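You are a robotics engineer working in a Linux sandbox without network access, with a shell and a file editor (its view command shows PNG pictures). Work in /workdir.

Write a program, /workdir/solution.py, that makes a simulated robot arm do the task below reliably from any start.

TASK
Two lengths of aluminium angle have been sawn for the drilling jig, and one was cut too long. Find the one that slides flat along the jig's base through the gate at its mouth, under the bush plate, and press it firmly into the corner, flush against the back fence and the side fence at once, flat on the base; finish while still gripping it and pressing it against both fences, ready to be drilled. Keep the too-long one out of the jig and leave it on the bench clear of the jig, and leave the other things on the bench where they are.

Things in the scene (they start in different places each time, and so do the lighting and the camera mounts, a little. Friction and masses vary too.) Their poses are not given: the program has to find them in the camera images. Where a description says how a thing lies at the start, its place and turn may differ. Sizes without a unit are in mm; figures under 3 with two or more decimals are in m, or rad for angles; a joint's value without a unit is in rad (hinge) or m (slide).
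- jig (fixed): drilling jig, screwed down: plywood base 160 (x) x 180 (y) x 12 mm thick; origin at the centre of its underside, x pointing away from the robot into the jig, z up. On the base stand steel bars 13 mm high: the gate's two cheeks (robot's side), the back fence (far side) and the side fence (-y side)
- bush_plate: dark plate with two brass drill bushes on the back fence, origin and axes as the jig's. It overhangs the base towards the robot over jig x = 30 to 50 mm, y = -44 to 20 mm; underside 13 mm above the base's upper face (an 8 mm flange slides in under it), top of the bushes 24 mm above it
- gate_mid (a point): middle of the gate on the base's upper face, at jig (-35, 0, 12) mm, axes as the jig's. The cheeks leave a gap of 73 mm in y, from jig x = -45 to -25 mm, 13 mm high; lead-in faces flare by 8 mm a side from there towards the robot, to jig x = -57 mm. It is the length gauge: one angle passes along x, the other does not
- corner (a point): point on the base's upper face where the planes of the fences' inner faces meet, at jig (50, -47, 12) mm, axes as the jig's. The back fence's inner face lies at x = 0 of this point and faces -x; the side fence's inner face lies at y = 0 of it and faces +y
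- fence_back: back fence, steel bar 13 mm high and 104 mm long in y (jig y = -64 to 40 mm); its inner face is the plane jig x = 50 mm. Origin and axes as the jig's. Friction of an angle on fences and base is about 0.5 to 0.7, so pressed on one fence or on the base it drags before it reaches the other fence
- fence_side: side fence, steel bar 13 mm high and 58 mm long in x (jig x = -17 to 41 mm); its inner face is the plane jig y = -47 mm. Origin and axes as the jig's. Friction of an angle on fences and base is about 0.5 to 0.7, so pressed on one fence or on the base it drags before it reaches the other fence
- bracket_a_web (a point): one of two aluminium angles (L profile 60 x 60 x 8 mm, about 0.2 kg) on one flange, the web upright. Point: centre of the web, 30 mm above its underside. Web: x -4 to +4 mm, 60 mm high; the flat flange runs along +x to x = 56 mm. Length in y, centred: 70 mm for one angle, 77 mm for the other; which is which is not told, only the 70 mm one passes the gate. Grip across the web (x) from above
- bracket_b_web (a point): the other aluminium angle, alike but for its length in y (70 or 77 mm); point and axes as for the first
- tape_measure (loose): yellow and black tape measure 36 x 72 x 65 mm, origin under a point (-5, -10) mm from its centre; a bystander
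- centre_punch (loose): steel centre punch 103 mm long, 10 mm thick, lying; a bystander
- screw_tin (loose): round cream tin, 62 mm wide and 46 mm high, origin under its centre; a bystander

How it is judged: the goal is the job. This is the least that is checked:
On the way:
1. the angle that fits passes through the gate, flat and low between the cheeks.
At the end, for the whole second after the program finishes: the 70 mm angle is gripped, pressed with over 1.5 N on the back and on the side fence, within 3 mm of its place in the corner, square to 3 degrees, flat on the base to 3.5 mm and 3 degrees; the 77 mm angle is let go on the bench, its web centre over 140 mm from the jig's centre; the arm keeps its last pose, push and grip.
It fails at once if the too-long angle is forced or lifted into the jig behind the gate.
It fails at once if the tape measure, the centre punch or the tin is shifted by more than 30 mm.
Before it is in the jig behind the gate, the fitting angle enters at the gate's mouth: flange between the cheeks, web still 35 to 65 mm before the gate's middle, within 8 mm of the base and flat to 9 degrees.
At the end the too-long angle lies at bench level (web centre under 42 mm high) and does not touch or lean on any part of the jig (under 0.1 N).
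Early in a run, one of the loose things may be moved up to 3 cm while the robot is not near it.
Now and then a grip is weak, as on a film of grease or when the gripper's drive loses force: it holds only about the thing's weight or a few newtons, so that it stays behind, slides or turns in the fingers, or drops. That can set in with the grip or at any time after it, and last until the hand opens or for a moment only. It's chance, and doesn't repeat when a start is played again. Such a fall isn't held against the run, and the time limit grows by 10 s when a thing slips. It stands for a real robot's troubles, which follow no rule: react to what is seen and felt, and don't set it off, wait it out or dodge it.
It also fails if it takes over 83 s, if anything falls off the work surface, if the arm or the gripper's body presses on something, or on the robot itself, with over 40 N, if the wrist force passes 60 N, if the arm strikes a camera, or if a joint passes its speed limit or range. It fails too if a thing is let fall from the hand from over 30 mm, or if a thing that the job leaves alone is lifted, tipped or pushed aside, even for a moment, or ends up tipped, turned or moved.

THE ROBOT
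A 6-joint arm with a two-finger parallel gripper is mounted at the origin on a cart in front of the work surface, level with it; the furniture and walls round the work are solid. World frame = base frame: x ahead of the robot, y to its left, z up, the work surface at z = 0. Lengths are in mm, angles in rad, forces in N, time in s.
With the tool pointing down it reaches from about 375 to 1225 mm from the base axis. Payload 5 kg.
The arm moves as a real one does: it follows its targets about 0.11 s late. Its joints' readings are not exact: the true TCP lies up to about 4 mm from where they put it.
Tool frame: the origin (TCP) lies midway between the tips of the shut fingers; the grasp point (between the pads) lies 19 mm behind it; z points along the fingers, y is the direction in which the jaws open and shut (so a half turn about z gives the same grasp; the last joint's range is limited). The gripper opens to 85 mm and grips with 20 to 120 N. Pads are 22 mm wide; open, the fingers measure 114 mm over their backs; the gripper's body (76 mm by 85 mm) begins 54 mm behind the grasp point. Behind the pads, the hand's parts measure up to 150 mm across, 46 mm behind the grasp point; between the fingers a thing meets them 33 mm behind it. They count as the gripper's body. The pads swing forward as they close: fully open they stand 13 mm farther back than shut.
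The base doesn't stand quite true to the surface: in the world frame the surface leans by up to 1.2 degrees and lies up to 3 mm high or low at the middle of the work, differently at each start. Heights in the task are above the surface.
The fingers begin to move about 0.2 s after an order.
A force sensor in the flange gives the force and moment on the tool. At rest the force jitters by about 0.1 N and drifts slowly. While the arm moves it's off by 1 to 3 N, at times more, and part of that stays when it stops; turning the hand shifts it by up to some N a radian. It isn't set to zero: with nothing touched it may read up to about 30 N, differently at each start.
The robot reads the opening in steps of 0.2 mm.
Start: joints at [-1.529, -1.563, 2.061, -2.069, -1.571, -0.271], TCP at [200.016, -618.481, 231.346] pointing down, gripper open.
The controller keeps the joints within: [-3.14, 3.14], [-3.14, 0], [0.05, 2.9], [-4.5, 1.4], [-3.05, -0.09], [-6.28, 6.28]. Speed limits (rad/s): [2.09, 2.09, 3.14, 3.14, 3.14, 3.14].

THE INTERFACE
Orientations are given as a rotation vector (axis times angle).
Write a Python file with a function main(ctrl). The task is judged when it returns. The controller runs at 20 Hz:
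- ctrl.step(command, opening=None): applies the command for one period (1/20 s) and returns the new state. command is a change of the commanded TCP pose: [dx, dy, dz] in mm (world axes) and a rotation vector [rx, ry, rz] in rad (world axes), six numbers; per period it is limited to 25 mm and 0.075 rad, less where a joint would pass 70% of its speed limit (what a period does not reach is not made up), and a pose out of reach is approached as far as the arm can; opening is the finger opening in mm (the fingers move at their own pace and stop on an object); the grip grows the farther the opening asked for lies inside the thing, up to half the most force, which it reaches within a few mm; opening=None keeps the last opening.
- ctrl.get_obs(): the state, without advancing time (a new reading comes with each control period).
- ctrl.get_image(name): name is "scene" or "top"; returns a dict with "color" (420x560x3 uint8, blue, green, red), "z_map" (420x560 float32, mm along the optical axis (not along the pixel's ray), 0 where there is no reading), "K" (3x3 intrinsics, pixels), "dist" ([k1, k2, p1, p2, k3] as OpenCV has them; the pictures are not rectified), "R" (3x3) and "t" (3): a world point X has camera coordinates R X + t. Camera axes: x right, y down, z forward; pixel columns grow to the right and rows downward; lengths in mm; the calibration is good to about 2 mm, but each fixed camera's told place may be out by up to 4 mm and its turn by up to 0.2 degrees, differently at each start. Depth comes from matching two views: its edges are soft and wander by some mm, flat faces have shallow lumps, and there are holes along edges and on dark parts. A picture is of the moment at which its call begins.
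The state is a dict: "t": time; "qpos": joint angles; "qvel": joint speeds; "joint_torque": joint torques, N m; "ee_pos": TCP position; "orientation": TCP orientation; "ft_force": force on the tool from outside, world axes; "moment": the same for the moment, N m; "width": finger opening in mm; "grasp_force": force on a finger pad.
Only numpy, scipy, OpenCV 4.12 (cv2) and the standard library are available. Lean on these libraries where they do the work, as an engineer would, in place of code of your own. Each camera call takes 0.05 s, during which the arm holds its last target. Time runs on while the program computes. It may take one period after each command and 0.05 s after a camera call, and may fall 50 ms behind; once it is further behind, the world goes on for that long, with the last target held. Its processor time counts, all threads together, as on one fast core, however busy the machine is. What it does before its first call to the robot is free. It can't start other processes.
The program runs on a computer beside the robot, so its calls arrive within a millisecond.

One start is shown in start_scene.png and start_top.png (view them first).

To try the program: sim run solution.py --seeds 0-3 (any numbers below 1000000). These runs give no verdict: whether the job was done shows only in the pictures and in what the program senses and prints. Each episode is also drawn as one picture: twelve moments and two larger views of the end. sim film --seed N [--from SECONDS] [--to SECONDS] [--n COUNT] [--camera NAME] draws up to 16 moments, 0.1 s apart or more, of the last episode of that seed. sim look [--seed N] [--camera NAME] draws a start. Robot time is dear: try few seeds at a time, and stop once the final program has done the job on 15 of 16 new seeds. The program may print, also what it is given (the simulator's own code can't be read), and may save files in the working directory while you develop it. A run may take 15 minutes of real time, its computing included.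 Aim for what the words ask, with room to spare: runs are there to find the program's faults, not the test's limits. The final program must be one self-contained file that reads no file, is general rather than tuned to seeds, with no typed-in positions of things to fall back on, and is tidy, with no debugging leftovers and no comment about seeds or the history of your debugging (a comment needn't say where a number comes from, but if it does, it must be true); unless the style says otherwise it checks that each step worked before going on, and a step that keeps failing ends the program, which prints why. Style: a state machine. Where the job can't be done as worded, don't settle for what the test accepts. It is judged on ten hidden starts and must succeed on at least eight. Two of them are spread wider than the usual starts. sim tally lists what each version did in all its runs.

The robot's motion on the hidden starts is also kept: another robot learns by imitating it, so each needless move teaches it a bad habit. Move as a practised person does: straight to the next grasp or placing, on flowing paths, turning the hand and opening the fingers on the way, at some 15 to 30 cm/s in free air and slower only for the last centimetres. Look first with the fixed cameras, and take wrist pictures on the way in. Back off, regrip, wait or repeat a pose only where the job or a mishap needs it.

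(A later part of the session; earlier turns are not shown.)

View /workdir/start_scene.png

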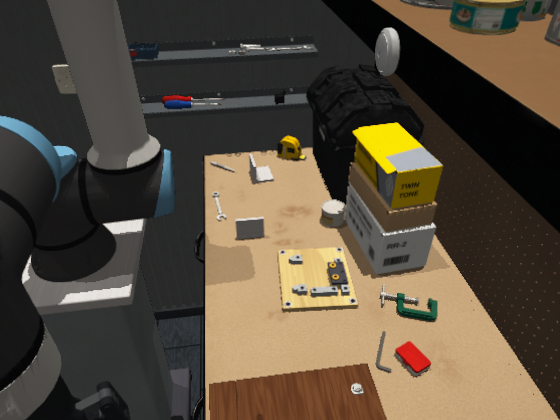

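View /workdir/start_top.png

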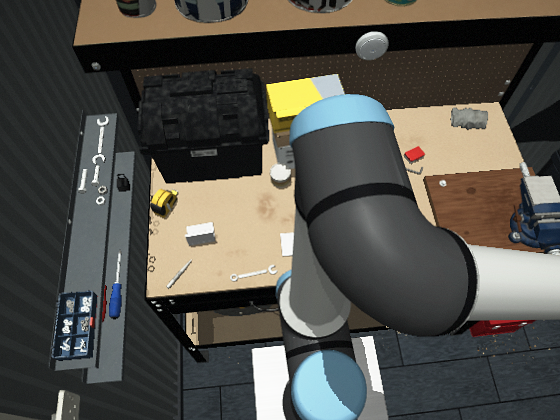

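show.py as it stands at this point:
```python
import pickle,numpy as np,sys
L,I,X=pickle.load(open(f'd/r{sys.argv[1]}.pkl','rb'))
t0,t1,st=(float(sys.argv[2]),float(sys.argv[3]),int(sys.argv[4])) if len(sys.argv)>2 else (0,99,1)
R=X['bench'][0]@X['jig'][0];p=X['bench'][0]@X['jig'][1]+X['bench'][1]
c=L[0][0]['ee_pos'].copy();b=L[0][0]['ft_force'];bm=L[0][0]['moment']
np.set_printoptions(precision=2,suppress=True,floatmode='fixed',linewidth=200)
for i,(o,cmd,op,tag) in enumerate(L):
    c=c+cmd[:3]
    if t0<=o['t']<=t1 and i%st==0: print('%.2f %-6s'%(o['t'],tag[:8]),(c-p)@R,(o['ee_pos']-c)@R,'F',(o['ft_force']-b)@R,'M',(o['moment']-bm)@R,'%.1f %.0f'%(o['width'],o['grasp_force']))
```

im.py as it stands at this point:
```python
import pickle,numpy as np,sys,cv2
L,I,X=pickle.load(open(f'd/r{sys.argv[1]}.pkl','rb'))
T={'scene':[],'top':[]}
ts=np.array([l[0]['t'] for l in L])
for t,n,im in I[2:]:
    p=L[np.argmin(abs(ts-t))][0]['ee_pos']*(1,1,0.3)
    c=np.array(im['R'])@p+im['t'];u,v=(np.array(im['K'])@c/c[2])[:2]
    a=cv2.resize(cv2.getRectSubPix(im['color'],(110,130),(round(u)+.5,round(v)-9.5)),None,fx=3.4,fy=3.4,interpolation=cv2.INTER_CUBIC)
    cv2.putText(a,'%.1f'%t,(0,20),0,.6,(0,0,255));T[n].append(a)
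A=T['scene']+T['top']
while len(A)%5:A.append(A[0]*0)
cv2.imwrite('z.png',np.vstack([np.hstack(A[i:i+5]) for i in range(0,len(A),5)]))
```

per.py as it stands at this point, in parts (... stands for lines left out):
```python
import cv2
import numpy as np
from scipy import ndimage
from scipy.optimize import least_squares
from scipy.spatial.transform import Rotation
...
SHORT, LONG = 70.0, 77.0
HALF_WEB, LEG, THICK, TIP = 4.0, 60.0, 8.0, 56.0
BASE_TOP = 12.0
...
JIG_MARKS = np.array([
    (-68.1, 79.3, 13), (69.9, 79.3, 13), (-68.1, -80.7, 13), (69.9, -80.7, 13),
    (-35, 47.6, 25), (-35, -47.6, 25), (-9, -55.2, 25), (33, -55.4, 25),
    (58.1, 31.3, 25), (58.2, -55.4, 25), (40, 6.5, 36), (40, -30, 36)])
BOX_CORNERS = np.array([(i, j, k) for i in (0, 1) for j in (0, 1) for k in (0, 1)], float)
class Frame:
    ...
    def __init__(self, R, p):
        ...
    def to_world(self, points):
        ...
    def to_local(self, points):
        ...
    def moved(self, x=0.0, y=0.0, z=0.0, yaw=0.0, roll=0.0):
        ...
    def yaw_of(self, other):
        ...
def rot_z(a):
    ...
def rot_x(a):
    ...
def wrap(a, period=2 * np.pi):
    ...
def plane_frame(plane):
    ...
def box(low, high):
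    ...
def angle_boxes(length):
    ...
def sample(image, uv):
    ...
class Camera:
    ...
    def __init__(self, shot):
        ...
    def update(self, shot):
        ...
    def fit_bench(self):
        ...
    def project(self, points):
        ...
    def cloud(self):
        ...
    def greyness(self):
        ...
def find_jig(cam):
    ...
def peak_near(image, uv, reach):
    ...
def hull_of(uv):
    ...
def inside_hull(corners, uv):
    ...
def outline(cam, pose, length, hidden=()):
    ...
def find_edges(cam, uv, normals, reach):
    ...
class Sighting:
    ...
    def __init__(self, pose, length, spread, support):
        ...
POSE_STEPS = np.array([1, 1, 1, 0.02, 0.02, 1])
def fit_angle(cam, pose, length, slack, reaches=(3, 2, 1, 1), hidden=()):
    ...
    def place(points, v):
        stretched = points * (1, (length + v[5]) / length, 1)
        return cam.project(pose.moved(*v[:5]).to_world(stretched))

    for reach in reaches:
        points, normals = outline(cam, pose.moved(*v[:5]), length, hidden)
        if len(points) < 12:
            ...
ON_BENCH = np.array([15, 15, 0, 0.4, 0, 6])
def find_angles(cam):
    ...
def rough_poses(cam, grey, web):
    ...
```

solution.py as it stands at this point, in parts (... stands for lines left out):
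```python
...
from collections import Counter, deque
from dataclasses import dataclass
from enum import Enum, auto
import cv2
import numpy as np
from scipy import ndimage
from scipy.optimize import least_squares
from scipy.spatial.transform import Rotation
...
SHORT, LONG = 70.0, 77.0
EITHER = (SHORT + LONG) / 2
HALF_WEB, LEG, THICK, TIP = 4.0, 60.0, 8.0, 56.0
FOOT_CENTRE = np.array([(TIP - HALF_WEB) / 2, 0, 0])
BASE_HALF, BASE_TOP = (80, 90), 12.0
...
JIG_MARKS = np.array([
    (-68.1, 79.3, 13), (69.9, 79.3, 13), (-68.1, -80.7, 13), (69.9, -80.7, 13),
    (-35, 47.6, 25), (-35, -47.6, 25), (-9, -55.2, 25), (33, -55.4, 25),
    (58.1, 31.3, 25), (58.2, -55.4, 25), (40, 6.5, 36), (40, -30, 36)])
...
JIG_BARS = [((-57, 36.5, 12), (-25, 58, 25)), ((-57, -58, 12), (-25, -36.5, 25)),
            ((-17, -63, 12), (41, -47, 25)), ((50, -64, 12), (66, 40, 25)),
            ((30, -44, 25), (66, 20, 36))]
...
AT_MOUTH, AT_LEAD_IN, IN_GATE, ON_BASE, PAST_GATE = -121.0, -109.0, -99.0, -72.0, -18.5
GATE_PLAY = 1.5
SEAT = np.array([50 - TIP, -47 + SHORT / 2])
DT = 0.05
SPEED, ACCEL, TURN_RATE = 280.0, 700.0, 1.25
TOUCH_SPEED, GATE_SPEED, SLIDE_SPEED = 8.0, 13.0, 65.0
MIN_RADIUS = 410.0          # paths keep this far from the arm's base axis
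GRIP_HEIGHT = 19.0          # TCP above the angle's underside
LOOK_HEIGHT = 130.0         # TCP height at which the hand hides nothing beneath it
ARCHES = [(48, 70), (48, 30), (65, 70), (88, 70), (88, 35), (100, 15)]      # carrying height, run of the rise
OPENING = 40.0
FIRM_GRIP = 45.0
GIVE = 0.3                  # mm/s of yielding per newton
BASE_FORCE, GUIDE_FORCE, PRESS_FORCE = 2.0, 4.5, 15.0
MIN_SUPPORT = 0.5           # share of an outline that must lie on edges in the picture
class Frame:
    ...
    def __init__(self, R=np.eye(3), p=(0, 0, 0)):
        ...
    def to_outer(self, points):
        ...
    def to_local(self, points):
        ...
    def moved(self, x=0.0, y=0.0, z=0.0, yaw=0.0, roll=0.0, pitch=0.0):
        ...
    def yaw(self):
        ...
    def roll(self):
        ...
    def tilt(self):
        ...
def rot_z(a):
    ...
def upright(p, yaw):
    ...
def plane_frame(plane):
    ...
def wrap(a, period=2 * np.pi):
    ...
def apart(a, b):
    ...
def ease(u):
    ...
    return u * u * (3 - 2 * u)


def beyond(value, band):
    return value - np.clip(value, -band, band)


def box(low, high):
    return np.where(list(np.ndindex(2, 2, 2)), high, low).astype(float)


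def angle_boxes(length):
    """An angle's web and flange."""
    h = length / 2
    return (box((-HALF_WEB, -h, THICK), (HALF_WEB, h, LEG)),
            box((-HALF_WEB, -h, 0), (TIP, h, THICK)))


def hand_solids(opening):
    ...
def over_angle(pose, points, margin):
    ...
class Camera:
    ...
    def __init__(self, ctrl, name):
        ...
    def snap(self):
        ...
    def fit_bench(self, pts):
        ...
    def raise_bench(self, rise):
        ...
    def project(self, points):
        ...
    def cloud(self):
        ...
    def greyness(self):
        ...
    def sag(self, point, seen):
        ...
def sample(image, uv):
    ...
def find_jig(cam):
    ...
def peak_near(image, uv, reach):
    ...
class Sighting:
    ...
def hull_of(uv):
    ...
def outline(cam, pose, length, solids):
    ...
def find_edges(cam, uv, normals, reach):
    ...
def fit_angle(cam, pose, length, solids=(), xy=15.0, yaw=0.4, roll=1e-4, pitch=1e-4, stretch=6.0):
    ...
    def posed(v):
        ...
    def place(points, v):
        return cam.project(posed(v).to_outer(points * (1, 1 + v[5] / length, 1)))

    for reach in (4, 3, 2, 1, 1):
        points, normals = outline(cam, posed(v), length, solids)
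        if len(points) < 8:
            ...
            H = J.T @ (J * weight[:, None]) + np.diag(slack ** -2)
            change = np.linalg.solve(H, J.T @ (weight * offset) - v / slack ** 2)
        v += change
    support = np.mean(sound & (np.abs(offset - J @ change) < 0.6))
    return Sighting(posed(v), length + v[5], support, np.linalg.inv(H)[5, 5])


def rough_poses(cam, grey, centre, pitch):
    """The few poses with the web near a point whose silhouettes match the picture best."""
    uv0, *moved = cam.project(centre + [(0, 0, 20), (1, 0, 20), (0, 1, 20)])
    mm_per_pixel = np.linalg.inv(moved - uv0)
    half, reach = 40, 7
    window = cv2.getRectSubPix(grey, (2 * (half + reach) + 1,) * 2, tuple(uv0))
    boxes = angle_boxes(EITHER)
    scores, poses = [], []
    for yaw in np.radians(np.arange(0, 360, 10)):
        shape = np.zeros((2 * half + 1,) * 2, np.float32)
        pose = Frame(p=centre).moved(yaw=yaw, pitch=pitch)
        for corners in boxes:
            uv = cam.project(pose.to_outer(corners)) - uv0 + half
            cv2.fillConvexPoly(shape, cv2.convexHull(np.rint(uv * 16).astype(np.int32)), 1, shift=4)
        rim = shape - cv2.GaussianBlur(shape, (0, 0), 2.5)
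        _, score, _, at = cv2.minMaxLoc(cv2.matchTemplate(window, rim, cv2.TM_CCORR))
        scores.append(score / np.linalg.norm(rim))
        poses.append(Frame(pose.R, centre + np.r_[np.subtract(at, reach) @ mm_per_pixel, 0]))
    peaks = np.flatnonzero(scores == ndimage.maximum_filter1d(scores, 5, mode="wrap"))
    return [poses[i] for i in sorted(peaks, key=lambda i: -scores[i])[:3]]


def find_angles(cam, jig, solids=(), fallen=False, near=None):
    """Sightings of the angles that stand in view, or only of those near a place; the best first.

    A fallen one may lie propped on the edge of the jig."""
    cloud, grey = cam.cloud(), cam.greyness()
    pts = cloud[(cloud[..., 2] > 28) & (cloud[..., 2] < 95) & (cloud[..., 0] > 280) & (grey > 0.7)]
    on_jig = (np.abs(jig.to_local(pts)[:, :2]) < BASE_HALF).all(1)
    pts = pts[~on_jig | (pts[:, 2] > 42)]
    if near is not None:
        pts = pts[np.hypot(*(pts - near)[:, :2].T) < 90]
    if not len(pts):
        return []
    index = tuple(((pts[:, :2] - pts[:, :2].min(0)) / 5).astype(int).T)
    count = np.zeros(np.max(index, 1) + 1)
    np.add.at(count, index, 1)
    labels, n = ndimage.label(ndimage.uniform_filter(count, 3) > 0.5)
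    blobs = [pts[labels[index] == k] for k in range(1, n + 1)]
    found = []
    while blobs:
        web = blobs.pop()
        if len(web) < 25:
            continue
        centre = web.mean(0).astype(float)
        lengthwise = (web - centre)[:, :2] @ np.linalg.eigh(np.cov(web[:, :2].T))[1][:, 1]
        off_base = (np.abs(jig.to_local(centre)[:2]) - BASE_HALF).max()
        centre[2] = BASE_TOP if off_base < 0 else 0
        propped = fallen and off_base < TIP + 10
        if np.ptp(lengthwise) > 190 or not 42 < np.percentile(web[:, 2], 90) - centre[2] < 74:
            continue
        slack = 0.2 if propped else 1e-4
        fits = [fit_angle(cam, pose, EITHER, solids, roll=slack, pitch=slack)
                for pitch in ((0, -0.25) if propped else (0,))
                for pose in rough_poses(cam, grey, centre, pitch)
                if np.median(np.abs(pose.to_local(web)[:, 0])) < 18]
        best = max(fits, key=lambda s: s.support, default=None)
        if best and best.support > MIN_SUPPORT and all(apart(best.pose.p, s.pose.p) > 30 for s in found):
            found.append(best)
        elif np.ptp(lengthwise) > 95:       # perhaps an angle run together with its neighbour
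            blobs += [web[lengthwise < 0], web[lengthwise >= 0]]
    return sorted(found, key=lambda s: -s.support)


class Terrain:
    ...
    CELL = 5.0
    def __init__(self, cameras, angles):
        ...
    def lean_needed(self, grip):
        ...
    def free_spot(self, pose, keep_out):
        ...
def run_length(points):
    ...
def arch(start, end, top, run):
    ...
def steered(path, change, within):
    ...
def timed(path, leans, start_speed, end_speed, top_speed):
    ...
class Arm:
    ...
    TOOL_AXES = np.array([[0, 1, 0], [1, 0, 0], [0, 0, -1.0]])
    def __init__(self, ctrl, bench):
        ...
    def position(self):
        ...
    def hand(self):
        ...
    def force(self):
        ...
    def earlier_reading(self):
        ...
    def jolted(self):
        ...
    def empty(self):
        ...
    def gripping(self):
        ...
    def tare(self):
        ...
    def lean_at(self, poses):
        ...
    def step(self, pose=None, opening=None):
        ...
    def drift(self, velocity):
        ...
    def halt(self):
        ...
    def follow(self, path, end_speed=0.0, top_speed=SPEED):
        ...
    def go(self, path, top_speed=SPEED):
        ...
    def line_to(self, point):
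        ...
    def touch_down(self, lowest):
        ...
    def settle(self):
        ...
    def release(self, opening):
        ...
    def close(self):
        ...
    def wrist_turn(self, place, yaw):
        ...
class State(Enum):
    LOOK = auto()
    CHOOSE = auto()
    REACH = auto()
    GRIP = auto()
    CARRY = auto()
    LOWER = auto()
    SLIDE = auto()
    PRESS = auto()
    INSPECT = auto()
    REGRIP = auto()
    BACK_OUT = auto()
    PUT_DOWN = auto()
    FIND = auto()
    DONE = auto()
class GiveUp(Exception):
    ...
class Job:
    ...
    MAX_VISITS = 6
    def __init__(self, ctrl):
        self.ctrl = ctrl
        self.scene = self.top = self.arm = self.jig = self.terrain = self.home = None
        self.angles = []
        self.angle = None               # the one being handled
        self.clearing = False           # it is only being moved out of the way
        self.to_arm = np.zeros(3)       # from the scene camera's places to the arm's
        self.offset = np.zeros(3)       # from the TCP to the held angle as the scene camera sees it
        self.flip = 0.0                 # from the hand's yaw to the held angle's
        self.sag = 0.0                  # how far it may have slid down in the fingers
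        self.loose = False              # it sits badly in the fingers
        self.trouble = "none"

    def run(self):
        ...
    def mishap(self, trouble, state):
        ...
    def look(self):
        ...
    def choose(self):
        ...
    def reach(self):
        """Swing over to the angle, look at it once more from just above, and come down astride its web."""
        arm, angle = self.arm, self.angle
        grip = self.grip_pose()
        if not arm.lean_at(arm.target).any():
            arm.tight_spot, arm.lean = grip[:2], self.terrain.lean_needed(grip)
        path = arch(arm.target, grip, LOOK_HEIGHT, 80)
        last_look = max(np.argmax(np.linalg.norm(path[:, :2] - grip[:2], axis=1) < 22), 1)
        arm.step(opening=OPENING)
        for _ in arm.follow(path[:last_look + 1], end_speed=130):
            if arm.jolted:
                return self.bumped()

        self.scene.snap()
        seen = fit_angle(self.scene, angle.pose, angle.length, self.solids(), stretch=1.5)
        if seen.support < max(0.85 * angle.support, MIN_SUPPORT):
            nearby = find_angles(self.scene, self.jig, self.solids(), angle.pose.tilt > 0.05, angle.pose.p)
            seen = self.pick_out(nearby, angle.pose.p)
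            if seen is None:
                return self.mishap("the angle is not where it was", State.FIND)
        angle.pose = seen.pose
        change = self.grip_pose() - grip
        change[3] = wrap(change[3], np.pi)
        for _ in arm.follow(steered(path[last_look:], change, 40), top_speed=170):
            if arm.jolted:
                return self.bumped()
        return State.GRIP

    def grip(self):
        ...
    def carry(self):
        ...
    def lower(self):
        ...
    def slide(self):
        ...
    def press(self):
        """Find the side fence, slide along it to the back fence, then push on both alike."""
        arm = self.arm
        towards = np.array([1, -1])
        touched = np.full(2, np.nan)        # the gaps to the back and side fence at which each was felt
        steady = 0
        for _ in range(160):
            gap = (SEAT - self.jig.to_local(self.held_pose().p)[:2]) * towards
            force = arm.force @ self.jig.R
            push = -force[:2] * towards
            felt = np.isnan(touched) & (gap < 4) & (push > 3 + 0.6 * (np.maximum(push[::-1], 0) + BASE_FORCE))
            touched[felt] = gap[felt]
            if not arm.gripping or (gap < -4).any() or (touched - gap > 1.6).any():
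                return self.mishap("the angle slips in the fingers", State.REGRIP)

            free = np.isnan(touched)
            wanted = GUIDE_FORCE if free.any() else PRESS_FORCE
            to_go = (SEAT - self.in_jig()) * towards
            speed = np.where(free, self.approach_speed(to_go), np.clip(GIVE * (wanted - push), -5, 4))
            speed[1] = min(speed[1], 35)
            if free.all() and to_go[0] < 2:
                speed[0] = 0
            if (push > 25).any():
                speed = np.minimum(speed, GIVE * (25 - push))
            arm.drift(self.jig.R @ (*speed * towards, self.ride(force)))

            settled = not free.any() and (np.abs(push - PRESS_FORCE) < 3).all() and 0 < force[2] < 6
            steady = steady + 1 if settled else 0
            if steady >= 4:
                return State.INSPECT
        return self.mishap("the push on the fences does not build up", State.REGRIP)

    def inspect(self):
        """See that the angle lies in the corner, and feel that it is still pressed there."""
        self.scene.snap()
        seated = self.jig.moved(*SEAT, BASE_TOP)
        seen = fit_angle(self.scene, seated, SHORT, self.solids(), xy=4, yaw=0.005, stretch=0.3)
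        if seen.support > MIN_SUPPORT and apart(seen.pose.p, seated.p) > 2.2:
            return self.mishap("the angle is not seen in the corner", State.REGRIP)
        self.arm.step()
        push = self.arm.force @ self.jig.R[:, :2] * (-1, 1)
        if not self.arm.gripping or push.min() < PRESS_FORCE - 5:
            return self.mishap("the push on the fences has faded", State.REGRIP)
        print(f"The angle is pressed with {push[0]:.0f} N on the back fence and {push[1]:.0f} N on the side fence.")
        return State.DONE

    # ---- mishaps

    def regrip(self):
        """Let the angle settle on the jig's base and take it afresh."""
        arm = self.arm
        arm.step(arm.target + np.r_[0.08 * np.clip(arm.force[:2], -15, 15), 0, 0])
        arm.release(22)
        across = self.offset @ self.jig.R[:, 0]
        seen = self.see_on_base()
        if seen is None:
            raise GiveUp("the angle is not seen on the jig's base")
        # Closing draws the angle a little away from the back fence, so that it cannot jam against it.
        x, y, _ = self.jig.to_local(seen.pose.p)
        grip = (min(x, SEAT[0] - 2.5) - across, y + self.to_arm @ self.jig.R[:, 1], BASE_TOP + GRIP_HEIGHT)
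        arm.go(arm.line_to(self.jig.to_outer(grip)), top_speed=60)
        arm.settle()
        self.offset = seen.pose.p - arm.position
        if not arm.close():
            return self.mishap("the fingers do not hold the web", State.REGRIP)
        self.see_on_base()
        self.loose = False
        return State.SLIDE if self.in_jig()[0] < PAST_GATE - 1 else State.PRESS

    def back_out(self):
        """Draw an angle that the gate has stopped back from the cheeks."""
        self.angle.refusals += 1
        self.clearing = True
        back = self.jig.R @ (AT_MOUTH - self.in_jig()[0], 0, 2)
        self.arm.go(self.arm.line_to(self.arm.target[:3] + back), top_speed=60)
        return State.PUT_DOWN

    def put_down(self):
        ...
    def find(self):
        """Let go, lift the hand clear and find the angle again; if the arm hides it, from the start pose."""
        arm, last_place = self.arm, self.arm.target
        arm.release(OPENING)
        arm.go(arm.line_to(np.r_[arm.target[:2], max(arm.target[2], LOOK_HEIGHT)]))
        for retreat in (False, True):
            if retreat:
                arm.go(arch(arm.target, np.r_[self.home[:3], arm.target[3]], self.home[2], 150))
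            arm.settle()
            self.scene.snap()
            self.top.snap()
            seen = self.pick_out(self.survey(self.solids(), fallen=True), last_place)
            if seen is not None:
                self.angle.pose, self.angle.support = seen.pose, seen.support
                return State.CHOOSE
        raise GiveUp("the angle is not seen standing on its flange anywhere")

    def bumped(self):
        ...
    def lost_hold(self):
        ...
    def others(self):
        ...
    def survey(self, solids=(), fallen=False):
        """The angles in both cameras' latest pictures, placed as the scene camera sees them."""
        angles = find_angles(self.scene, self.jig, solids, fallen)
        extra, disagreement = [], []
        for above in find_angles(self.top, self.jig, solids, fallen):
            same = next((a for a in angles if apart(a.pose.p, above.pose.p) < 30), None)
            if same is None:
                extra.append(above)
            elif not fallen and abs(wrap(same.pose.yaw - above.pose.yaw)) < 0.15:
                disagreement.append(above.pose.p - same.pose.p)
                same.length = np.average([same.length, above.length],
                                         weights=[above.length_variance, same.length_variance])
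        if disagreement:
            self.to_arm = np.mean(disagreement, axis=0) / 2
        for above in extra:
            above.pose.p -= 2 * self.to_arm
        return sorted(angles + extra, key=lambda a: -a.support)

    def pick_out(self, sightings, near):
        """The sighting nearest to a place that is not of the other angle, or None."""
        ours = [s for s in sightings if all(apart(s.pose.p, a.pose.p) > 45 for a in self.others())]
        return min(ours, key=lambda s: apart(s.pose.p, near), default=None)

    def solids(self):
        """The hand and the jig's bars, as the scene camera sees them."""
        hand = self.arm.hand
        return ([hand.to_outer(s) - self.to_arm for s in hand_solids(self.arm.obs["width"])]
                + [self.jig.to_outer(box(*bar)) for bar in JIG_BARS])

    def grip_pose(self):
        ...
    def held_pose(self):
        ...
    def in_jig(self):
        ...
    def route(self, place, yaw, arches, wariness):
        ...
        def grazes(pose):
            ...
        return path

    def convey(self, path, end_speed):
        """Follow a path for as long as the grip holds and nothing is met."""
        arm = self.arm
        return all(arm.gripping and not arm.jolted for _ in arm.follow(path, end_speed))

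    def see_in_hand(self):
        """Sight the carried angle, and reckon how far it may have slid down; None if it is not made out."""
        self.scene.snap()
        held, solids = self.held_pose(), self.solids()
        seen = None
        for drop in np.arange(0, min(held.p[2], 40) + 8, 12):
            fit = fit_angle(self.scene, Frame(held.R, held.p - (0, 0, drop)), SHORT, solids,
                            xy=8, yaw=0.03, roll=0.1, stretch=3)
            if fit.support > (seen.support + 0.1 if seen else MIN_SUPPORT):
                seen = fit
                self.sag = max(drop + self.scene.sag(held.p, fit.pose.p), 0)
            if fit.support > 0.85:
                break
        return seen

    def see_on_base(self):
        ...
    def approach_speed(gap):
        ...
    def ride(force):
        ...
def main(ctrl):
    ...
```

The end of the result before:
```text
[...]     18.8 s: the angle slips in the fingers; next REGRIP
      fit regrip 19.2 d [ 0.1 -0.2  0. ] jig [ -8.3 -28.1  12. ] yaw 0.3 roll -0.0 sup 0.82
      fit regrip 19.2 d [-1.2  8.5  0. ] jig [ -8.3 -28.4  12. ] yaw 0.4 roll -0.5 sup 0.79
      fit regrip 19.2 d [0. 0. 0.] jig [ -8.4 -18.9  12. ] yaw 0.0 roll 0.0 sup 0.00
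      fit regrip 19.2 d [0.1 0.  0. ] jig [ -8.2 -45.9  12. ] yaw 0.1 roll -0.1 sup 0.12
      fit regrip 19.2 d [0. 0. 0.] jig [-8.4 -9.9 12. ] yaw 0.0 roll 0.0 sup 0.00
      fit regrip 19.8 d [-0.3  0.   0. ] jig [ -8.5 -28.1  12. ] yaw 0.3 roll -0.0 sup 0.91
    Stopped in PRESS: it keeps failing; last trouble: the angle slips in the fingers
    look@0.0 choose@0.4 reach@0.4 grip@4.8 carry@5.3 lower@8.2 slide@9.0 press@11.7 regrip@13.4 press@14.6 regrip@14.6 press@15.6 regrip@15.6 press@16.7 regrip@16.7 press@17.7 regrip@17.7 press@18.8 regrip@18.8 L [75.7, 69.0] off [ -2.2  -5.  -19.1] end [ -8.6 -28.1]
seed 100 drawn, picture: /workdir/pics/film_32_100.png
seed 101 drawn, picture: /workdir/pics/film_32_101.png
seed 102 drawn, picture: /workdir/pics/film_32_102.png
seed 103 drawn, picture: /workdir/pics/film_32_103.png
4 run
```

```bash
cd /workdir; cp d/r103.pkl d/bad103.pkl; python3 show.py 103 8.0 14 3; python3 im.py 103
```

View /workdir/z.png

```text
8.13 carry  [-119.40   -4.47   38.76] [0.39 0.72 8.43] F [-4.34  0.92 -2.63] M [ 0.50 -0.65 -0.02] 7.3 51
8.28 lower  [-119.42   -4.50   35.19] [-0.08  0.32  2.20] F [-3.80  0.47 -2.35] M [ 0.51 -0.67 -0.04] 7.3 51
8.43 lower  [-119.42   -4.50   33.99] [-0.06  0.18  0.81] F [-3.65  0.71 -1.45] M [ 0.51 -0.66 -0.02] 7.3 51
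8.58 lower  [-119.42   -4.50   32.79] [-0.03  0.13  0.74] F [-3.65  0.69 -1.38] M [ 0.51 -0.67 -0.03] 7.3 51
8.73 lower  [-119.42   -4.50   31.59] [-0.02  0.13  0.74] F [-3.85  1.19 -1.65] M [ 0.52 -0.66 -0.02] 7.3 51
8.88 lower  [-119.42   -4.50   30.39] [-0.02  0.12  0.74] F [-3.66  1.07 -1.76] M [ 0.52 -0.67 -0.03] 7.3 51
9.08 slide  [-118.92   -4.23   30.98] [-0.46 -0.21 -0.28] F [-3.43  1.06 -1.01] M [ 0.52 -0.65 -0.03] 7.3 50
9.23 slide  [-114.42   -4.23   30.90] [-3.26  0.11 -0.06] F [-3.40  0.45 -1.84] M [ 0.51 -0.62 -0.04] 7.3 50
9.38 slide  [-110.27   -4.23   30.79] [-2.70  0.10 -0.01] F [-4.28  1.54 -2.26] M [ 0.54 -0.67 -0.00] 7.3 50
9.53 slide  [-108.21   -4.23   30.68] [-1.50  0.10  0.01] F [-3.91  0.83 -3.01] M [ 0.53 -0.63 -0.01] 7.3 50
9.68 slide  [-106.26   -4.23   30.60] [-1.34 -0.00  0.04] F [-4.69  1.34  1.05] M [ 0.54 -0.55 -0.01] 7.3 50
9.83 slide  [-104.31   -4.23   30.64] [-1.32 -0.05  0.00] F [-5.32  0.82  1.24] M [ 0.51 -0.52 -0.02] 7.3 50
9.98 slide  [-102.36   -4.23   30.66] [-1.33 -0.01  0.00] F [-4.42  0.84  0.38] M [ 0.49 -0.55 -0.03] 7.3 50
10.13 slide  [-100.41   -4.23   30.65] [-1.33 -0.01  0.01] F [-4.22  1.07  0.62] M [ 0.51 -0.55 -0.03] 7.3 50
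10.28 slide  [-98.46  -4.23  30.66] [-1.33 -0.01  0.00] F [-4.52  1.02  0.15] M [ 0.52 -0.54 -0.02] 7.3 50
10.43 slide  [-96.01  -4.23  30.66] [-1.81 -0.01  0.00] F [-5.15  0.97  0.05] M [ 0.51 -0.49 -0.01] 7.3 50
10.58 slide  [-89.56  -4.23  30.66] [-4.57 -0.00 -0.02] F [-5.04  1.13  0.40] M [ 0.51 -0.46 -0.03] 7.3 50
10.73 slide  [-79.91  -4.23  30.64] [-6.56  0.02 -0.00] F [-4.52  1.52 -0.76] M [ 0.52 -0.53 -0.01] 7.3 50
10.88 slide  [-70.16  -4.23  30.61] [-6.73 -0.03  0.03] F [-3.98  1.37  0.55] M [ 0.52 -0.50 -0.02] 7.3 50
11.03 slide  [-60.41  -4.23  30.62] [-6.73 -0.05  0.02] F [-4.91  0.55  0.97] M [ 0.52 -0.47 -0.02] 7.3 50
11.18 slide  [-50.66  -4.23  30.62] [-6.74 -0.02  0.01] F [-4.38  1.15 -0.24] M [ 0.52 -0.49 -0.01] 7.3 50
11.33 slide  [-40.91  -4.23  30.60] [-6.74 -0.02  0.01] F [-4.88  1.30  0.10] M [ 0.52 -0.50 -0.01] 7.3 50
11.48 slide  [-31.16  -4.23  30.60] [-6.73 -0.03  0.01] F [-4.04  1.41 -0.34] M [ 0.51 -0.50 -0.01] 7.3 50
11.63 slide  [-21.41  -4.23  30.58] [-6.73 -0.03  0.02] F [-4.09  1.38 -0.06] M [ 0.50 -0.50 -0.04] 7.3 50
11.78 press  [-12.50  -5.98  30.57] [-5.92  1.66  0.02] F [-4.53  1.42  0.95] M [ 0.61 -0.50 -0.00] 7.3 50
11.93 press  [ -8.30 -10.91  30.57] [-2.84  3.19  0.07] F [-4.33  1.61  0.86] M [ 0.62 -0.52 -0.02] 7.3 50
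12.08 press  [ -6.52 -13.41  30.61] [-1.16  1.63  0.03] F [-3.86  1.63  1.23] M [ 0.66 -0.54 -0.01] 7.3 50
12.23 press  [ -6.20 -14.48  30.65] [-0.18  0.67 -0.01] F [-3.83  1.71  0.51] M [ 0.65 -0.57 -0.01] 7.3 50
12.38 press  [ -6.20 -15.30  30.66] [ 0.02  0.59 -0.01] F [-3.65  2.24  0.54] M [ 0.68 -0.64 -0.02] 7.3 50
12.53 press  [ -6.20 -16.13  30.67] [ 0.03  0.60 -0.01] F [-3.41  2.28  0.07] M [ 0.66 -0.66 -0.01] 7.3 50
12.68 press  [ -6.20 -16.95  30.65] [0.02 0.60 0.00] F [-3.80  2.27  0.10] M [ 0.67 -0.63  0.00] 7.3 50
12.83 press  [ -6.20 -17.78  30.64] [ 0.03  0.67 -0.01] F [-3.32  4.61  1.65] M [ 1.37 -0.70 -0.03] 7.3 51
12.98 press  [ -6.20 -18.60  30.68] [ 0.01  0.82 -0.11] F [-2.78  4.76  0.27] M [ 1.40 -0.85 -0.01] 7.3 50
13.13 press  [ -6.20 -19.43  30.68] [-0.00  0.84 -0.12] F [-2.89  4.93  0.54] M [ 1.42 -0.86  0.01] 7.3 50
13.28 press  [ -6.20 -20.25  30.70] [-0.01  0.85 -0.13] F [-2.72  5.06  0.79] M [ 1.42 -0.84  0.00] 7.3 50
13.43 press  [ -6.20 -21.08  30.72] [-0.01  0.85 -0.13] F [-3.22  4.80  0.68] M [ 1.41 -0.83 -0.00] 7.3 50
13.58 regrip [ -6.17 -20.80  30.72] [-0.03  0.24 -0.12] F [-3.48  4.11  0.85] M [ 1.28 -0.77 -0.01] 7.3 50
13.73 regrip [ -6.17 -20.80  30.72] [-0.01  0.12 -0.06] F [-3.56  1.19  0.40] M [ 0.54 -0.70 -0.02] 13.3 0
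13.93 regrip [ -6.63 -22.87  30.95] [ 0.39  1.77 -0.21] F [-3.84  1.85 -0.31] M [ 0.59 -0.69 -0.01] 22.0 0
```

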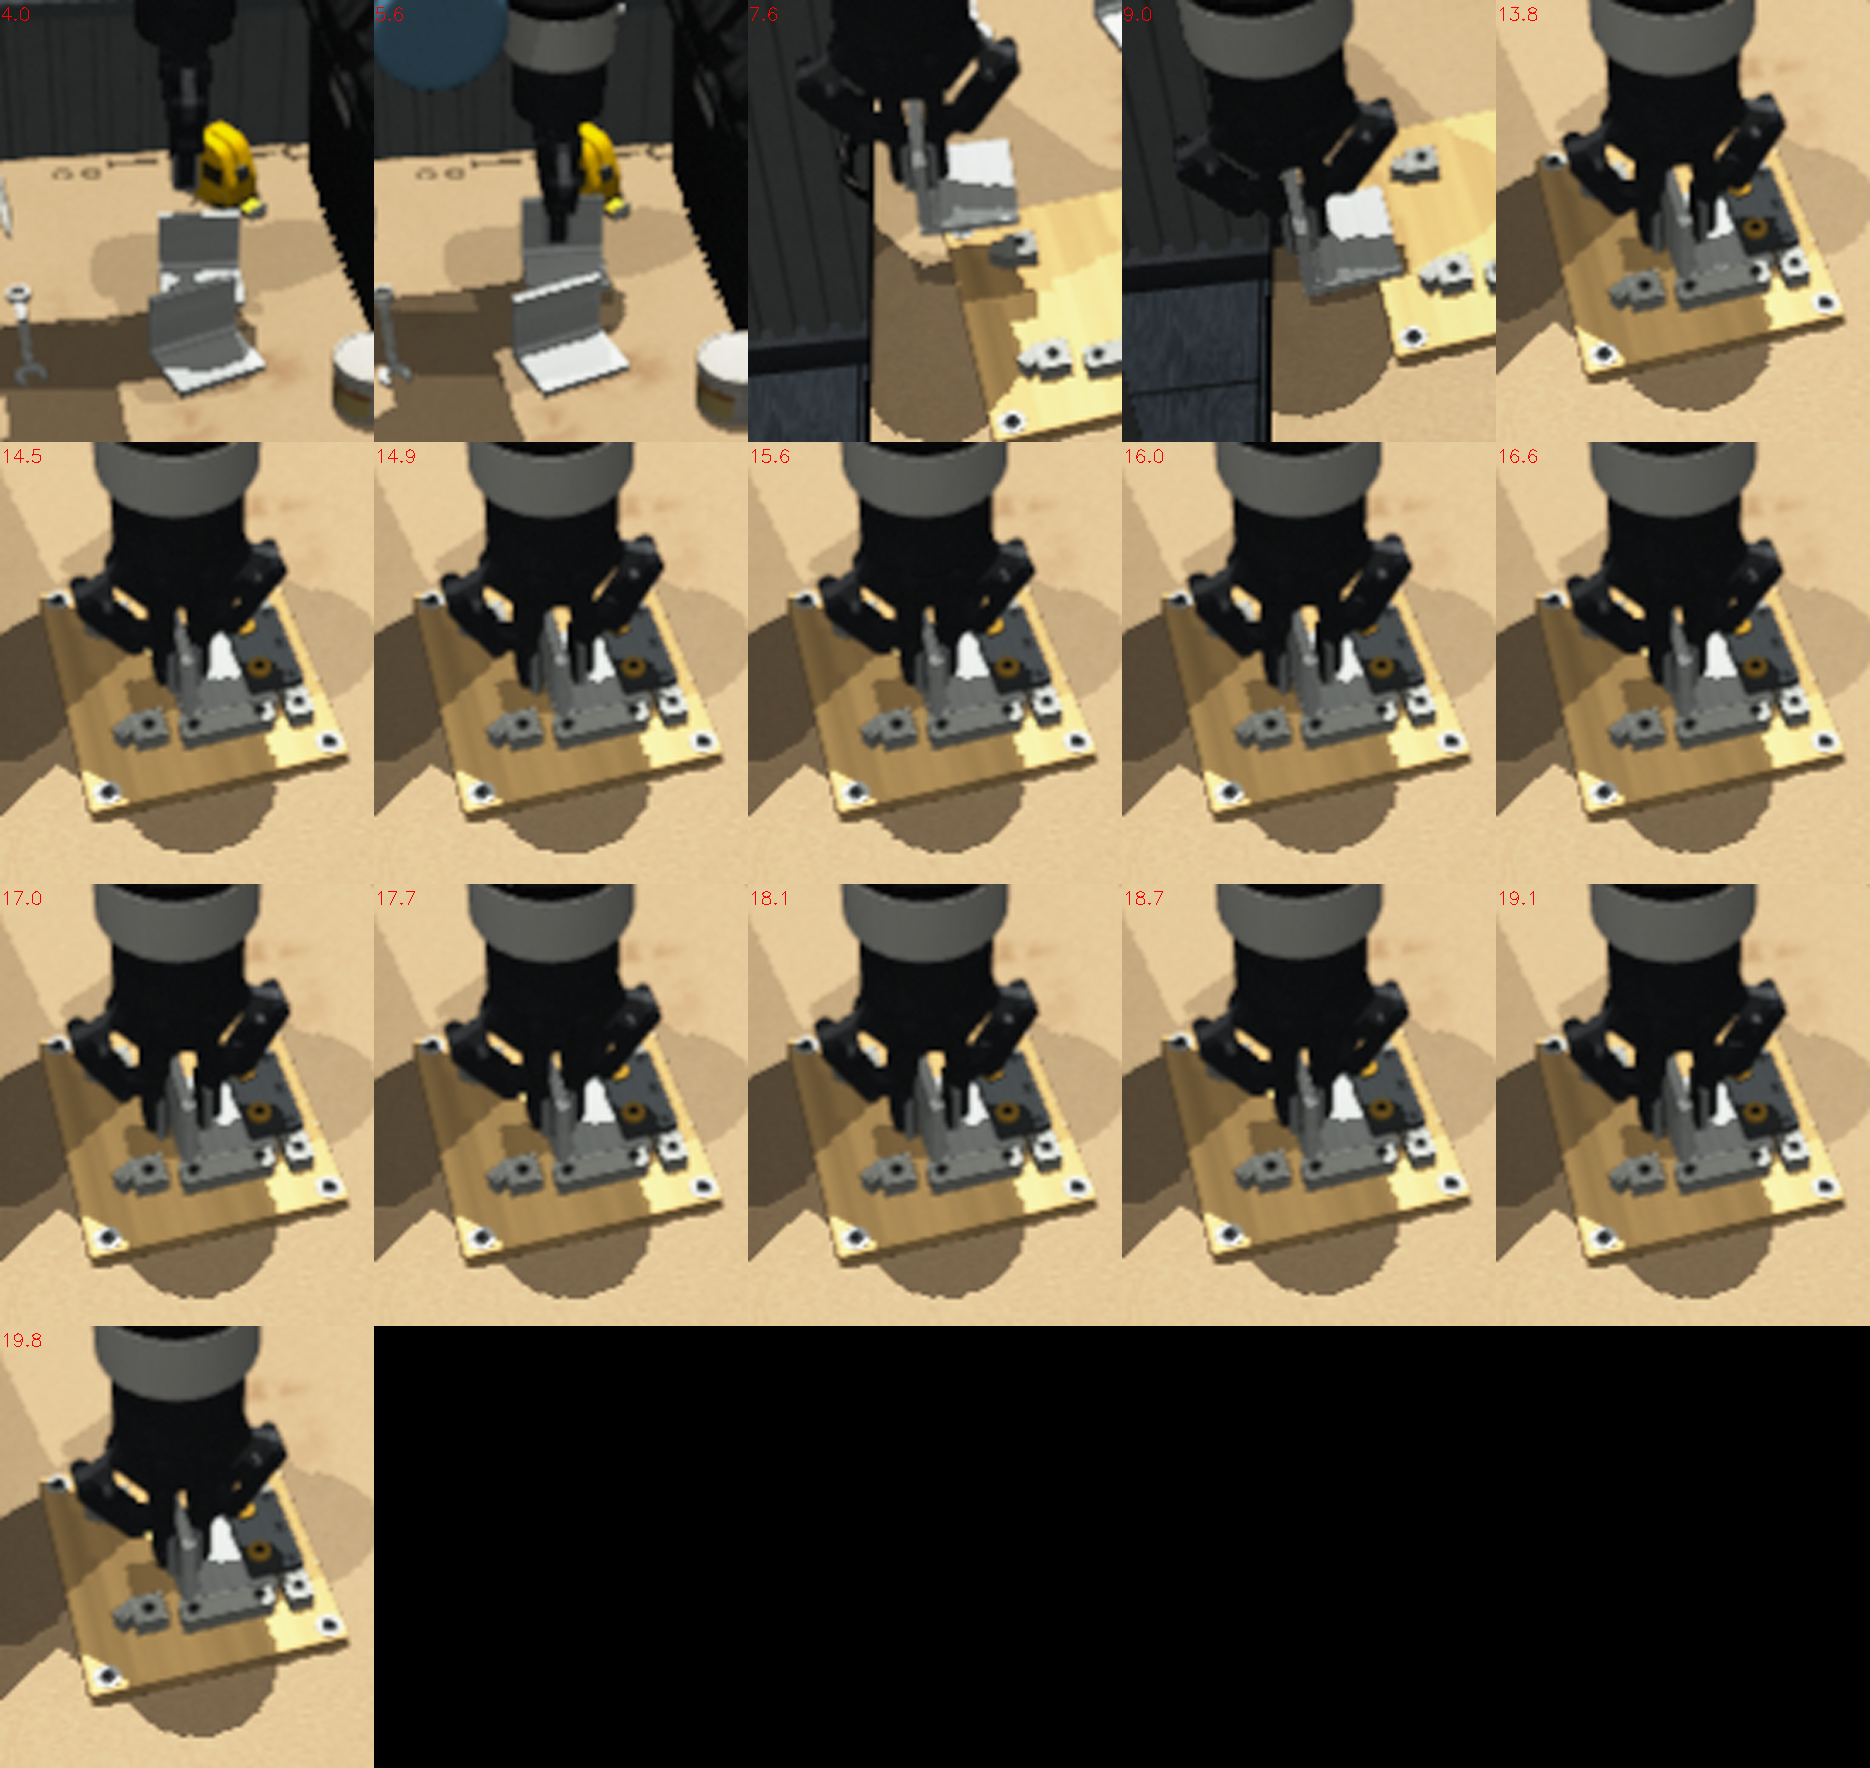

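```bash
cd /workdir; python3 - <<'E'
import pickle,numpy as np,itertools
for k in (103,100,101,102,2,9,8,10,11,1):
    L,I,X=pickle.load(open(f'd/r{k}.pkl','rb'))
    print(k,[(t,)+tuple(np.percentile([l[0]['grasp_force'] for l in g],[0,50,100]).round().astype(int).tolist()) for t,g in itertools.groupby(L,lambda l:l[3]) if t not in('reach','find')])
E
python3 show.py 103 5.1 6 1 | cut -c1-12,60-
```

```text
103 [('grip', 0, 0, 59), ('carry', 51, 51, 59), ('lower', 51, 51, 51), ('slide', 50, 50, 50), ('press', 50, 50, 51), ('regrip', 0, 0, 60)]
100 [('grip', 0, 0, 59), ('carry', 59, 59, 59), ('lower', 59, 59, 60), ('slide', 59, 59, 59), ('press', 59, 59, 62), ('inspect', 60, 60, 60)]
101 [('grip', 0, 0, 59), ('carry', 59, 59, 59), ('lower', 59, 59, 60), ('slide', 59, 59, 59), ('press', 59, 59, 61), ('inspect', 59, 59, 59)]
102 [('grip', 0, 0, 59), ('carry', 58, 58, 58), ('lower', 58, 58, 60), ('slide', 58, 59, 59), ('press', 58, 59, 61), ('inspect', 59, 59, 59)]
2 [('grip', 0, 0, 59), ('carry', 59, 59, 59), ('lower', 59, 59, 60), ('slide', 59, 59, 59), ('press', 59, 59, 60), ('regrip', 0, 0, 59), ('press', 58, 59, 61), ('inspect', 59, 59, 59)]
9 [('grip', 0, 0, 59), ('carry', 16, 25, 58), ('put_down', 0, 0, 0), ('grip', 0, 0, 59), ('carry', 58, 58, 58), ('lower', 58, 58, 60), ('slide', 58, 59, 59), ('press', 58, 59, 61), ('inspect', 59, 59, 59)]
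8 [('grip', 0, 0, 59), ('carry', 59, 59, 59), ('lower', 59, 59, 60), ('slide', 59, 59, 59), ('press', 59, 59, 61), ('inspect', 60, 60, 60)]
10 [('grip', 0, 0, 59), ('carry', 58, 58, 58), ('lower', 58, 58, 60), ('slide', 58, 59, 59), ('press', 58, 59, 61), ('inspect', 59, 59, 59)]
11 [('grip', 0, 0, 59), ('carry', 59, 59, 59), ('lower', 59, 59, 61), ('slide', 59, 59, 59), ('press', 59, 59, 61), ('inspect', 59, 59, 59)]
1 [('grip', 0, 0, 59), ('carry', 58, 58, 59), ('lower', 58, 58, 60), ('slide', 58, 59, 59), ('press', 58, 59, 60), ('inspect', 59, 59, 59)]
5.13 grip   0.79  1.47 -0.24] M [-0.15 -0.47  0.03] 19.3 0
5.18 grip   0.78  1.36  0.05] M [-0.15 -0.47  0.04] 11.8 0
5.23 grip   0.15  1.95 -0.29] M [-0.08 -0.63  0.05] 7.3 58
5.28 grip   0.50  1.79  1.14] M [-0.18 -0.55  0.06] 7.3 59
5.33 carry  0.33  1.77 -0.68] M [-0.19 -0.55  0.06] 7.3 59
5.38 carry  1.25  1.70 -2.47] M [-0.10 -0.44  0.02] 7.3 58
5.43 carry  0.47  1.87 -2.71] M [-0.10 -0.46  0.04] 7.3 58
5.48 carry   [-0.97  1.17 -3.09] M [-0.11 -0.45  0.03] 7.3 58
5.53 carry   [-0.74  2.11 -4.21] M [-0.05 -0.45  0.03] 7.3 58
5.58 carry   [-0.74  1.26 -4.37] M [-0.04 -0.51  0.04] 7.3 58
5.68 carry   [-0.27  2.52 -2.82] M [ 0.00 -0.62  0.04] 7.3 58
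5.73 carry   [-0.72  3.65 -3.58] M [ 0.04 -0.48  0.02] 7.3 58
5.78 carry   [-0.90  3.26 -2.71] M [ 0.03 -0.53  0.04] 7.3 58
5.83 carry   [-0.87  2.73 -1.71] M [ 0.03 -0.51  0.02] 7.3 57
5.88 carry   [ 0.07  3.57 -2.33] M [ 0.02 -0.53  0.03] 7.3 52
5.93 carry   [-0.13  4.03 -0.47] M [-0.01 -0.55  0.05] 7.3 51
5.98 carry  1.01  1.81 -2.02] M [ 0.00 -0.52  0.03] 7.3 51
```

```bash
cd /workdir; python3 - <<'E'
s=open('solution.py').read()
def rep(a,b,n=1):
    global s
    assert s.count(a)==n,(s.count(a),a)
    s=s.replace(a,b)
a=s.index('    def regrip(self):');b=s.index('    def back_out(self):')
s=s[:a]+'''    def regrip(self):
        """Let the angle settle on the jig's base and take it afresh; it can only have stopped short of the fences."""
        arm = self.arm
        x, y, _ = self.jig.to_local(self.held_pose().p)
        arm.step(arm.target + np.r_[0.08 * np.clip(arm.force[:2], -15, 15), 0, 0])
        arm.release(18)
        # Closing will draw the angle a little away from the back fence, so that it cannot jam against it.
        place = self.jig.to_outer((min(x, SEAT[0] - 2.5), max(y, SEAT[1]), BASE_TOP))
        self.offset[2] = -GRIP_HEIGHT
        arm.go(arm.line_to(place - self.offset), top_speed=60)
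        arm.settle()
        if not arm.close():
            return self.mishap("the fingers do not hold the web", State.REGRIP)
        self.loose, self.regripped = False, True
        return State.SLIDE

'''+s[b:]
rep('''        self.loose = False              # it sits badly in the fingers
''','''        self.loose = False              # it sits badly in the fingers
        self.regripped = False          # it has been taken afresh in the jig
        self.searched = False           # it has been looked for after a mishap
''')
rep('''        steady = 0
        for _ in range(160):''','''        overrun = (4, 15 if self.regripped else 4)      # after a slip it may lie well short of the side fence
        steady = 0
        for _ in range(180):''')
rep('(gap < -4).any()','(-gap > overrun).any()')
rep('''        if seen.support > MIN_SUPPORT and apart(seen.pose.p, seated.p) > 2.2:
''','''        # Little of it shows among the steel bars, so after a fresh grip the feel of the fences decides.
        if not self.regripped and seen.support > MIN_SUPPORT and apart(seen.pose.p, seated.p) > 2.2:
''')
rep('len(points) < 8','len(points) < 12')
# silhouette matching
a=s.index('def rough_poses');b=s.index('def find_angles')
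s=s[:a]+'''def match_silhouette(cam, grey, pose, reach):
    """Shift an angle by up to reach pixels to where its silhouette matches best; the score and the pose."""
    uv0, *moved = cam.project(pose.p + [(0, 0, 20), (1, 0, 20), (0, 1, 20)])
    half = 40
    shape = np.zeros((2 * half + 1,) * 2, np.float32)
    for corners in angle_boxes(EITHER):
        uv = cam.project(pose.to_outer(corners)) - uv0 + half
        cv2.fillConvexPoly(shape, cv2.convexHull(np.rint(uv * 16).astype(np.int32)), 1, shift=4)
    rim = shape - cv2.GaussianBlur(shape, (0, 0), 2.5)
    window = cv2.getRectSubPix(grey, (2 * (half + reach) + 1,) * 2, tuple(uv0))
    _, score, _, at = cv2.minMaxLoc(cv2.matchTemplate(window, rim, cv2.TM_CCORR))
    shift = np.subtract(at, reach) @ np.linalg.inv(moved - uv0)
    return score / np.linalg.norm(rim), Frame(pose.R, pose.p + np.r_[shift, 0])


def rough_poses(cam, grey, centre, pitch):
    """The few poses with the web near a point whose silhouettes match the picture best."""
    scores, poses = zip(*(match_silhouette(cam, grey, Frame(p=centre).moved(yaw=yaw, pitch=pitch), 7)
                          for yaw in np.radians(np.arange(0, 360, 10))))
    peaks = np.flatnonzero(scores == ndimage.maximum_filter1d(scores, 5, mode="wrap"))
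    return [poses[i] for i in sorted(peaks, key=lambda i: -scores[i])[:3]]


'''+s[b:]
rep('''def find_angles(cam, jig, solids=(), fallen=False, near=None):
    """Sightings of the angles that stand in view, or only of those near a place; the best first.

    A fallen one may lie propped on the edge of the jig."""
''','''def find_angles(cam, jig, solids, fallen):
    """Sightings of the angles that stand in view. A fallen one may lie propped on the edge of the jig."""
''')
rep('''    if near is not None:
        pts = pts[np.hypot(*(pts - near)[:, :2].T) < 90]
''','')
rep('    return sorted(found, key=lambda s: -s.support)\n','    return found\n')
rep('box((-HALF_WEB, -h, 0), (TIP, h, THICK)))','box((-HALF_WEB, -h, 0), (TIP, h, THICK)))')
rep('''    return np.where(list(np.ndindex(2, 2, 2)), high, low).astype(float)''','''    return np.where(BOX_CORNERS, high, low).astype(float)''')
rep('''def box(low, high):''','''BOX_CORNERS = np.array(list(np.ndindex(2, 2, 2)))


def box(low, high):''')
a=s.index('        self.scene.snap()\n        seen = fit_angle(self.scene, angle.pose');b=s.index('        change = self.grip_pose() - grip')
s=s[:a]+'''        seen = self.see_standing()
        if seen:
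            angle.pose = seen.pose
        elif not self.searched:
            arm.halt()
            return self.mishap("the angle is not where it was", State.FIND)
'''+s[b:]
rep('''    def see_in_hand(self):''','''    def see_standing(self):
        """Sight the angle that is about to be gripped, which may have been moved; None if it is not made out."""
        self.scene.snap()
        angle = self.angle
        solids = self.solids() + [a.pose.to_outer(b) for a in self.others() for b in angle_boxes(a.length)]
        _, shifted = match_silhouette(self.scene, self.scene.greyness(), angle.pose, 14)
        fits = [fit_angle(self.scene, pose, angle.length, solids, yaw=0.2, stretch=1.5)
                for pose in (angle.pose, shifted)]
        return max((s for s in fits if s.support > max(0.7 * angle.support, MIN_SUPPORT)
                    and apart(s.pose.p, angle.pose.p) < 45), key=lambda s: s.support, default=None)

    def see_in_hand(self):''')
rep('''                self.angle.pose, self.angle.support = seen.pose, seen.support
''','''                self.angle.pose, self.searched = seen.pose, True
''')
rep('''            seen = self.pick_out(self.survey(self.solids(), fallen=True), last_place)
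            if seen is not None:
                self.angle.pose, self.searched = seen.pose, True
''','''            ours = [s.pose for s in self.survey(self.solids(), fallen=True)
                    if all(apart(s.pose.p, a.pose.p) > 45 for a in self.others())]
            if ours:
                self.angle.pose = min(ours, key=lambda pose: apart(pose.p, last_place))
                self.searched = True
''')
a=s.index('    def pick_out');b=s.index('    def solids(self)');s=s[:a]+s[b:]
rep('''                extra.append(above)
            elif not fallen and abs(wrap(same.pose.yaw - above.pose.yaw)) < 0.15:
''','''                extra.append(above)
            elif abs(wrap(same.pose.yaw - above.pose.yaw)) > 0.15:
                if above.support > same.support:
                    angles.remove(same)
                    extra.append(above)
            elif not fallen:
''')
rep('''            above.pose.p -= 2 * self.to_arm
''','''            above.pose.p -= 2 * self.to_arm
            above.support *= 0.9        # its place is the less certain
''' if False else '''            above.pose.p -= 2 * self.to_arm
''')
rep('s.support > max(0.7 * angle.support, MIN_SUPPORT)\n                    and apart(s.pose.p, angle.pose.p) < 45), key','s.support > MIN_SUPPORT and apart(s.pose.p, angle.pose.p) < 45),\n                   key')
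open('solution.py','w').write(s)
E
cat > t6.py <<'E'
from solution import *
import pickle,sys,time
class C:
    def __init__(s,d):s.d=d
    def get_image(s,n):return s.d[n]
    def get_obs(s):return s.d['obs']
rng=np.random.default_rng(0)
for k in (1,2,3,7,8,9,10,11,100,101,102,103):
    L,I,X=pickle.load(open(f'd/r{k}.pkl','rb'))
    c=C({'scene':I[0][2],'top':I[1][2],'obs':L[0][0]});j=Job(c);j.look();j.choose()
    if k==7:j.angle=max(j.angles,key=lambda a:a.length)
    ts=np.array([l[0]['t'] for l in L]);t,n,im=I[2];c.d['scene']=im;j.arm.obs=L[np.argmin(abs(ts-t))][0]
    t0=time.time();s=j.see_standing();t0=time.time()-t0
    d=s.pose.p-j.angle.pose.p;err=[]
    for i in range(40):
        a=rng.uniform(0,7);j.angle.pose=upright(s.pose.p+rng.uniform(0,32)*np.array([np.cos(a),np.sin(a),0]),s.pose.yaw+rng.normal()*.03)
        q=j.see_standing();err.append(apart(q.pose.p,s.pose.p) if q else np.nan)
    print(k,d.round(1),round(s.support,2),round(t0,3),'lost',np.isnan(err).sum(),'max err',np.nanmax(err).round(1))
E
OMP_NUM_THREADS=1 python3 t6.py; OMP_NUM_THREADS=1 python3 t2.py | cut -c1-70|head -16
```

```text
1 [ 0.1  0.1 -0. ] 1.0 0.027 lost 0 max err 0.1
2 [0.  0.3 0. ] 0.98 0.02 lost 0 max err 0.1
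3 [-0.1 -0.3 -0. ] 0.98 0.022 lost 0 max err 0.1
7 [22.8  7.2 -0. ] 0.61 0.021 lost 0 max err 0.1
8 [16.4  3.  -0. ] 0.69 0.021 lost 0 max err 0.1
9 [-13.3  19.3   0. ] 0.93 0.022 lost 0 max err 0.1
10 [ 0.2 -0.4  0. ] 0.97 0.021 lost 0 max err 0.0
11 [  5.8 -21.    0. ] 0.95 0.02 lost 0 max err 0.1
100 [ 0.  -0.3 -0. ] 0.99 0.021 lost 0 max err 0.0
101 [-23.8 -16.7  -0. ] 1.0 0.021 lost 0 max err 0.1
102 [-21.2  -4.8   0. ] 0.96 0.021 lost 0 max err 0.0
103 [-0.2 -1.8  0. ] 0.86 0.021 lost 0 max err 0.1
0 CHOOSE 0.49 0.003 [(76.6, 1.0), (68.7, 0.92)] [ 0.8 -2.   0. ] False
1 CHOOSE 0.46 0.002 [(68.3, 0.96), (75.8, 0.91)] [-3.2  0.   0. ] Fals
2 CHOOSE 0.42 0.003 [(71.4, 0.98), (76.6, 0.73)] [ 3.2 -1.7  0. ] Fals
3 CHOOSE 0.49 0.003 [(75.7, 1.0), (69.0, 1.0)] [-0.5 -1.3  0. ] False 
4 CHOOSE 0.57 0.003 [(68.7, 1.0), (75.7, 0.97)] [ 0.3 -2.   0. ] False
5 CHOOSE 0.45 0.004 [(68.6, 0.98), (76.4, 0.97)] [ 0.  -2.5  0. ] Fals
6 CHOOSE 0.47 0.005 [(76.0, 1.0), (69.2, 0.99)] [ 0.1 -1.3  0. ] False
7 CHOOSE 0.38 0.003 [(68.5, 0.98), (76.4, 0.63)] [ 1.5 -1.7  0. ] Fals
8 CHOOSE 0.48 0.007 [(76.1, 0.97), (69.1, 0.76)] [-1.1 -2.2  0. ] Fals
9 CHOOSE 0.47 0.005 [(76.4, 0.99), (69.5, 0.94)] [ 4.4 -2.5  0. ] Fals
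10 CHOOSE 0.50 0.002 [(76.7, 1.0), (69.4, 0.99)] [ 1.2 -1.1  0. ] Fals
11 CHOOSE 0.38 0.006 [(70.2, 0.94), (77.2, 0.94)] [0.  0.1 0. ] False 
12 CHOOSE 0.49 0.003 [(69.5, 1.0), (75.7, 0.94)] [-1.5 -1.9  0. ] Fals
13 CHOOSE 0.40 0.003 [(76.6, 1.0), (70.0, 1.0)] [ 1.9 -1.6  0. ] False
14 CHOOSE 0.43 0.005 [(69.2, 1.0), (76.2, 0.98)] [-0.9  0.3  0. ] Fals
15 CHOOSE 0.42 0.005 [(75.5, 0.98), (68.9, 0.98)] [0.4 0.7 0. ] False
```

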